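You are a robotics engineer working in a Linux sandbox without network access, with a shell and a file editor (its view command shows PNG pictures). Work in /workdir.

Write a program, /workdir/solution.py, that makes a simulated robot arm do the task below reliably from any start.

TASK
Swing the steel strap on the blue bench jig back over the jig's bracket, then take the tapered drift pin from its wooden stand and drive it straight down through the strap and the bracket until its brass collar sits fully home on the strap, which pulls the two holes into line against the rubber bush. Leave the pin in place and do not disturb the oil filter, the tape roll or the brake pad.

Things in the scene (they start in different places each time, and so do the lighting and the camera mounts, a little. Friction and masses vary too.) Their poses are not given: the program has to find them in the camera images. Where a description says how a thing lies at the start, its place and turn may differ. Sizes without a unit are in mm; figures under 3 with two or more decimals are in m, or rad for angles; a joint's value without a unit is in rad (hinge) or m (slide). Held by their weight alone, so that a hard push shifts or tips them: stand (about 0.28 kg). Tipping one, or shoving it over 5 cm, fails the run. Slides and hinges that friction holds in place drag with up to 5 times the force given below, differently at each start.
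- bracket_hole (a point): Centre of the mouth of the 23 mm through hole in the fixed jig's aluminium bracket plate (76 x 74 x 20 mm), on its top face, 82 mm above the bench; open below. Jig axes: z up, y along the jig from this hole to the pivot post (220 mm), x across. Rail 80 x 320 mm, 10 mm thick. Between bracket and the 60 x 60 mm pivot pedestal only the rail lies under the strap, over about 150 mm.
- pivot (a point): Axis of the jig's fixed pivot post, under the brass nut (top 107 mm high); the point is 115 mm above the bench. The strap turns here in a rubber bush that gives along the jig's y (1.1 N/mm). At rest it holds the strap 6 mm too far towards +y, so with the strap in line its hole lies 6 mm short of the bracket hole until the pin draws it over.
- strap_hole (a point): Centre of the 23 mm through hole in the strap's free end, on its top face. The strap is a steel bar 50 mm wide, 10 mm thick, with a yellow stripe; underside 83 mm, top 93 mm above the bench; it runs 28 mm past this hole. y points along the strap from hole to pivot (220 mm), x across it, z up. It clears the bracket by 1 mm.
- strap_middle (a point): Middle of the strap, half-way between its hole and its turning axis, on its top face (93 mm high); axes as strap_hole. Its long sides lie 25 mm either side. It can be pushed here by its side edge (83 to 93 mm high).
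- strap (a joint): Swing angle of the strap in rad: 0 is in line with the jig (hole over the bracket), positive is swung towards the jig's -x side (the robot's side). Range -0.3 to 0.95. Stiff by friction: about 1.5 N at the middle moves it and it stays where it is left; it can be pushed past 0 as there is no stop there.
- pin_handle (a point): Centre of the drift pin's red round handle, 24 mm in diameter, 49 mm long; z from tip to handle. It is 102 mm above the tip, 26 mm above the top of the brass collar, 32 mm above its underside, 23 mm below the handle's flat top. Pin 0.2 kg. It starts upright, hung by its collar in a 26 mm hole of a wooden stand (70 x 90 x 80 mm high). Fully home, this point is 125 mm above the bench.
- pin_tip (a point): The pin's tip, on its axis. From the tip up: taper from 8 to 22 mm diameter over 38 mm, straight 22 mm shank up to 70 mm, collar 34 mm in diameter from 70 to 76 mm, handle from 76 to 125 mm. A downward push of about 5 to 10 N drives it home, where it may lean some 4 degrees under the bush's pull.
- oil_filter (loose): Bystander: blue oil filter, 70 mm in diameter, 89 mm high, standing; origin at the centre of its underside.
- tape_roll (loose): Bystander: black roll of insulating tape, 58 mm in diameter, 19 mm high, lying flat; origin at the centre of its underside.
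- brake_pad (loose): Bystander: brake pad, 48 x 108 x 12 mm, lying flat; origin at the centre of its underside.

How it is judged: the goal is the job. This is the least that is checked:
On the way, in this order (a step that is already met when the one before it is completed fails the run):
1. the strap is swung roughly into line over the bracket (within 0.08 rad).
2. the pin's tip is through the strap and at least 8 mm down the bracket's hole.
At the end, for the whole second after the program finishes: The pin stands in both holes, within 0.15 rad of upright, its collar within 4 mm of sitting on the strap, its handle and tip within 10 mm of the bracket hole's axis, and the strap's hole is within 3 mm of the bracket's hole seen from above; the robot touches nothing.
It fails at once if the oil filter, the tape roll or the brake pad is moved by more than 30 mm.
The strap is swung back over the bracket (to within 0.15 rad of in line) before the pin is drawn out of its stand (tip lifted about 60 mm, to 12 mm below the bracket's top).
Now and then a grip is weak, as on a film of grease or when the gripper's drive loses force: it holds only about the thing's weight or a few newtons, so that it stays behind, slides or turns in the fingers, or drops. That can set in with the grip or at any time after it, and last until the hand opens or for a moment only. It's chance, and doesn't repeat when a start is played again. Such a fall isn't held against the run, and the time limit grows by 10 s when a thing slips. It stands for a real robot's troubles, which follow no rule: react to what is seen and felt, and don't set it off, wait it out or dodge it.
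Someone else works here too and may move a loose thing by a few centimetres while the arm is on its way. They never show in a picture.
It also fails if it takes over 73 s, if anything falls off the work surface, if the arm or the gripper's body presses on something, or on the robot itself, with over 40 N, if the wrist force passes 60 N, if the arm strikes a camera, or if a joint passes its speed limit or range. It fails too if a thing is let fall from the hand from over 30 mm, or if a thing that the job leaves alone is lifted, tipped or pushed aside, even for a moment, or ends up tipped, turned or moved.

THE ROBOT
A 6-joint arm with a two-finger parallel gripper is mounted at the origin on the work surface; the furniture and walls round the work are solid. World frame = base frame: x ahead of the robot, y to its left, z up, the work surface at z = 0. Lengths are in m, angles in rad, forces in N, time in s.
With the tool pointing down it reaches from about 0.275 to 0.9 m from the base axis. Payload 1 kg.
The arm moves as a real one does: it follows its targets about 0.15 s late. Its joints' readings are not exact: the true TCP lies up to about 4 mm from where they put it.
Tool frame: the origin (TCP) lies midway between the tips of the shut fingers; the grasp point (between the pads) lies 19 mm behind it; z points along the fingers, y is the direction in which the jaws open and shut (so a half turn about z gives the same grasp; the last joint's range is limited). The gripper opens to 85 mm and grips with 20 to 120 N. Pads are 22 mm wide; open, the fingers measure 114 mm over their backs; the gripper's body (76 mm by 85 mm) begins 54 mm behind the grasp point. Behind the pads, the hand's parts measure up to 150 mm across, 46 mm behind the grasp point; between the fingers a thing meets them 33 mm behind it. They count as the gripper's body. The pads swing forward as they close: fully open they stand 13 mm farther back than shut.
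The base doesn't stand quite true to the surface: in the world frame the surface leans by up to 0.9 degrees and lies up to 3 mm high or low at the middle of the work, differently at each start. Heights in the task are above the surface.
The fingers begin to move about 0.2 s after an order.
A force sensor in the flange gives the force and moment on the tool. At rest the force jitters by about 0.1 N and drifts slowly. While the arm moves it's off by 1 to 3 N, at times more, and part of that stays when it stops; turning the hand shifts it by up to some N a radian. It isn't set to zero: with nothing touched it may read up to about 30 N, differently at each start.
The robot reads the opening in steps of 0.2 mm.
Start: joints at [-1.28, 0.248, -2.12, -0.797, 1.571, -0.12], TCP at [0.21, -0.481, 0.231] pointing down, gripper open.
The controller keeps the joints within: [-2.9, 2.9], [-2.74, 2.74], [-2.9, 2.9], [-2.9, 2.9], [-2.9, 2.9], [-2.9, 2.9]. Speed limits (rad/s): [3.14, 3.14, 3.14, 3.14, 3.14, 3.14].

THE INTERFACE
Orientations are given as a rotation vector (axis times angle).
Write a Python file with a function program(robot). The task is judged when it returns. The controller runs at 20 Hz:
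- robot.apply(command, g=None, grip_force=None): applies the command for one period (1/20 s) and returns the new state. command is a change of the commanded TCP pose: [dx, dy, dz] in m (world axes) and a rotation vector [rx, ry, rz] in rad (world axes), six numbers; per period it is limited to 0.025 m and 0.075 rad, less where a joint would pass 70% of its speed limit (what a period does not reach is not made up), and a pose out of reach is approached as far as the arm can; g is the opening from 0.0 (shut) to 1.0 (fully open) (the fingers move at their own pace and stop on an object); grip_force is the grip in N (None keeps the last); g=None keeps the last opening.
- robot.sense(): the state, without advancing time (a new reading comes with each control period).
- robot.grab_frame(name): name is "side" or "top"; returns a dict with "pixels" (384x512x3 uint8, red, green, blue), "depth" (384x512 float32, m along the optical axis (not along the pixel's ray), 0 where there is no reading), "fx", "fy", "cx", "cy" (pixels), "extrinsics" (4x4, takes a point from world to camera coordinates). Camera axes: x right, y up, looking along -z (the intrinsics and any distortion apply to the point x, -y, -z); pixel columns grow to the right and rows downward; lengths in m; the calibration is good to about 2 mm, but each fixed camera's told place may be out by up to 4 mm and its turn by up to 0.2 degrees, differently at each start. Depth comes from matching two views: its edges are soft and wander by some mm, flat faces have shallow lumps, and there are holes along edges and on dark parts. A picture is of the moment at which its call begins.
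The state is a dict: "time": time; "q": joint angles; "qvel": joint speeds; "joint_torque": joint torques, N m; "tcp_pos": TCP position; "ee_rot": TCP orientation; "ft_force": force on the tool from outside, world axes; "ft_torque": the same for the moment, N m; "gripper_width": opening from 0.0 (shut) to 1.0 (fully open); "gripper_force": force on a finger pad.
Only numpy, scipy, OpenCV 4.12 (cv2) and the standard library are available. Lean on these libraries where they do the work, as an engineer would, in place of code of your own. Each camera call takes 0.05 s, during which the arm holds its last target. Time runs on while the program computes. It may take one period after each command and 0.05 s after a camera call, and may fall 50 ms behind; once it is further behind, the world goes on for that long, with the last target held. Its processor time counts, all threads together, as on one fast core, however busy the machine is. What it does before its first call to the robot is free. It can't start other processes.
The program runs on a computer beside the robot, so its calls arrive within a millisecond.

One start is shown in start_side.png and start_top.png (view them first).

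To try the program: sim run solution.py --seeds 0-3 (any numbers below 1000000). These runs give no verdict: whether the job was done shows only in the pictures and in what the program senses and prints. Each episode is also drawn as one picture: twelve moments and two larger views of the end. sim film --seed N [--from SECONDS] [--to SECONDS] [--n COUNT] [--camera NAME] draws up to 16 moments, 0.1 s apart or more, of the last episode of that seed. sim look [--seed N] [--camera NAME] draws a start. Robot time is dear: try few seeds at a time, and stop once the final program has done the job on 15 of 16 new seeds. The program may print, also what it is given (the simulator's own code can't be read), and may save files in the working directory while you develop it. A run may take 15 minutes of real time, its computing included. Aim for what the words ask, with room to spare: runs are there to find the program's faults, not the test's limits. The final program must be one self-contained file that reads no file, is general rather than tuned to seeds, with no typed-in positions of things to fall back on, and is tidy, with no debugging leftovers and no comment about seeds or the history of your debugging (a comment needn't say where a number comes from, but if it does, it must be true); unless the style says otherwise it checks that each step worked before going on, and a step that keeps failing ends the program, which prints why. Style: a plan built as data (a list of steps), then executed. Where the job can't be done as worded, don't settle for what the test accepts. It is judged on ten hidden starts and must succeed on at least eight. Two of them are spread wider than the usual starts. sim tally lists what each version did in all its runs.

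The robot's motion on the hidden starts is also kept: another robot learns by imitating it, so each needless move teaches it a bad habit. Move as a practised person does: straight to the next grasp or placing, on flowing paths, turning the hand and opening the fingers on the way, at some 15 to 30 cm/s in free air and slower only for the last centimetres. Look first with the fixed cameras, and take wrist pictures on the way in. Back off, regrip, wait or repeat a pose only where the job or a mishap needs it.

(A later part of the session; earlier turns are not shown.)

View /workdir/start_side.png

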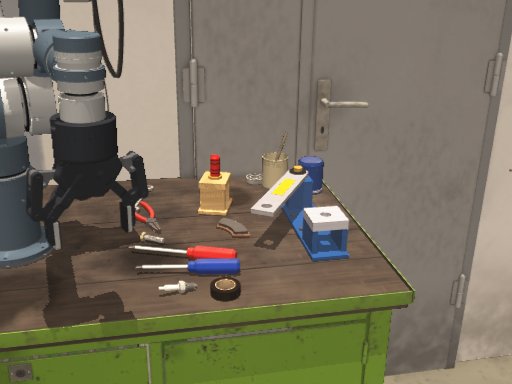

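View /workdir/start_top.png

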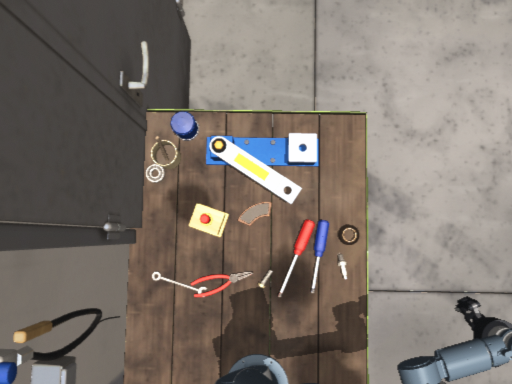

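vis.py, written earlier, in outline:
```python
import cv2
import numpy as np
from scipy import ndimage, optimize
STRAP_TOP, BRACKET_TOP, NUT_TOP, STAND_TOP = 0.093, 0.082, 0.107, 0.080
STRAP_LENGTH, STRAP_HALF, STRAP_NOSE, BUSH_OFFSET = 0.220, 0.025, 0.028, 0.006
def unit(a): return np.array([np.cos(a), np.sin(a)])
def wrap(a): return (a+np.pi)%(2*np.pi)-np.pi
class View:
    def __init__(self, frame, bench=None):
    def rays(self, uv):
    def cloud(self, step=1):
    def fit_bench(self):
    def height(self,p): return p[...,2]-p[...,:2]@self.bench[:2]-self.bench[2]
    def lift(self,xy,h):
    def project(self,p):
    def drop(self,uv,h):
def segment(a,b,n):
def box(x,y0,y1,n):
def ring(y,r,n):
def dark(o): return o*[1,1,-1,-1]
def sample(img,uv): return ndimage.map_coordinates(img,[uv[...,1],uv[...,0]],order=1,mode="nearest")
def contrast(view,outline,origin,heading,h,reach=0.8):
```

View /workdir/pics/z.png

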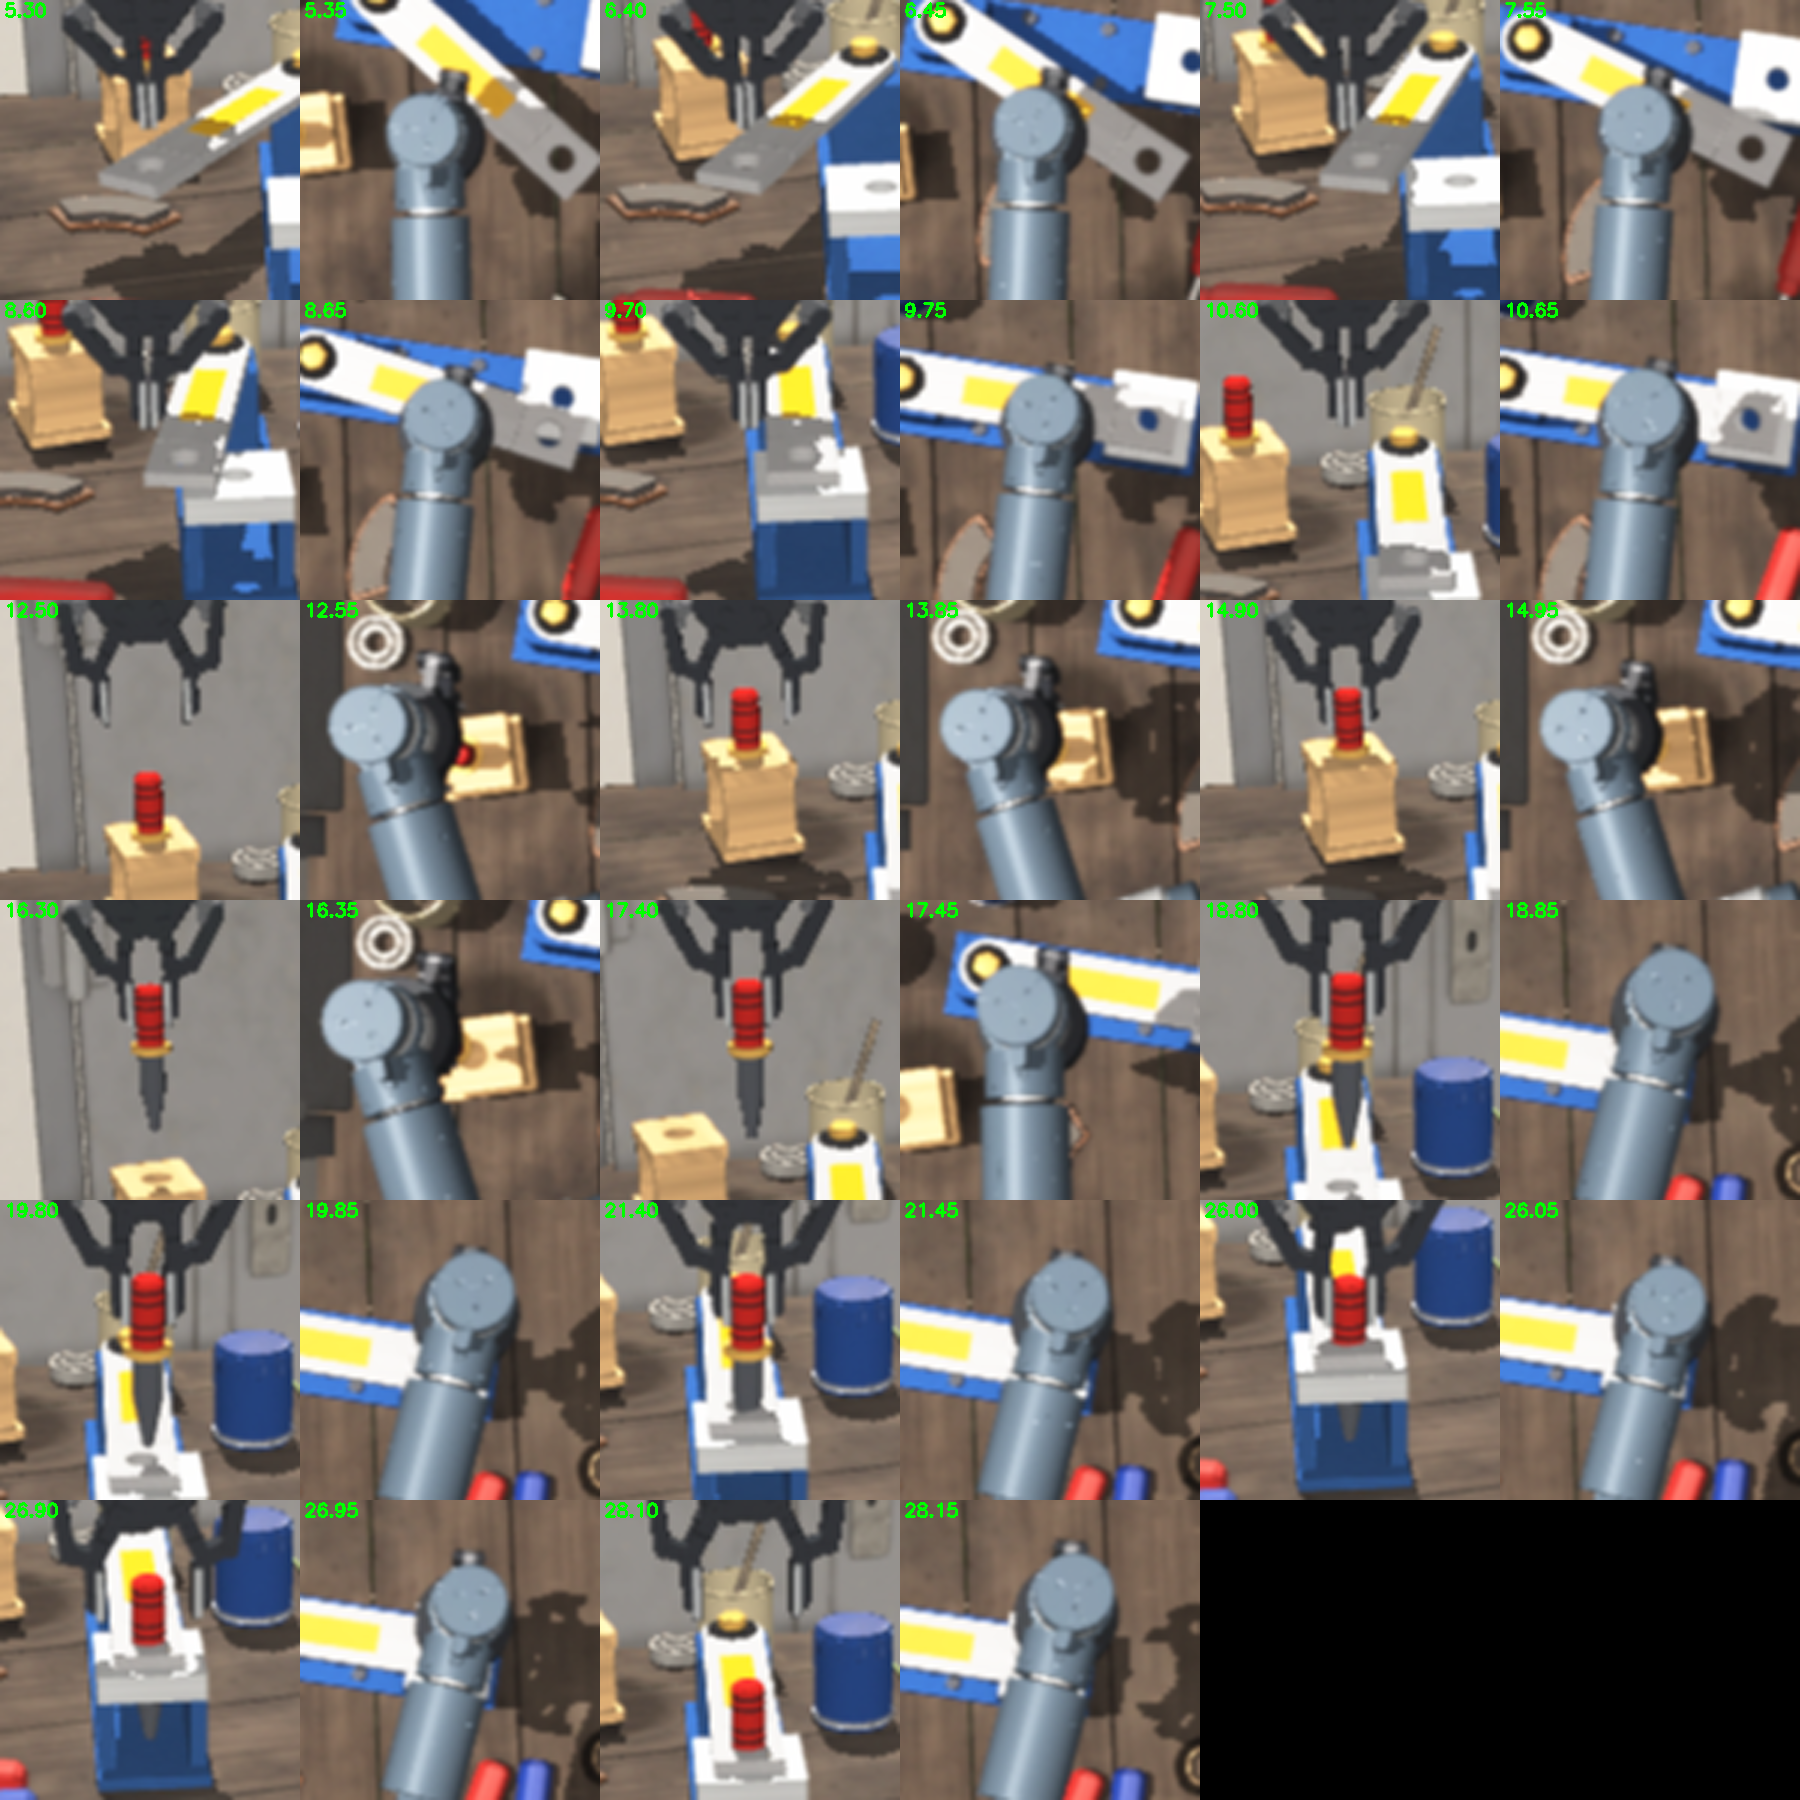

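```bash
cd /workdir; sim film --seed 2 --from 23.2 --to 27 --n 12 --camera side; cat > z2.py <<'E'
import pickle,numpy as np,cv2
from vis import *
rows,frames=pickle.load(open('logs/16716.pkl','rb'))
O=[]
sd=View(frames[1][2]);hole=np.array([0.55385029-.0033,-0.09976361+.002])
for n,st,f in frames:
    if n=='side' and st['time']>19:
        u=sd.project(sd.lift(hole,.1)).round().astype(int)
        im=cv2.resize(f['pixels'][u[1]-45:u[1]+45,u[0]-22:u[0]+22,::-1],None,fx=8,fy=8,interpolation=0)
        for h in (.093,.148,.023):
            p=(sd.project(sd.lift(hole,h))-u+[22.5,45.5])*8; cv2.drawMarker(im,tuple(p.astype(int).tolist()),(0,255,0))
        O.append(im)
cv2.imwrite('pics/z.png',np.hstack(O))
E
python3 z2.py; ls -t pics | head -3
```

View /workdir/pics/z.png

```text
picture: /workdir/pics/part_0_2.png
z.png
part_0_2.png
film_13_2.png
```

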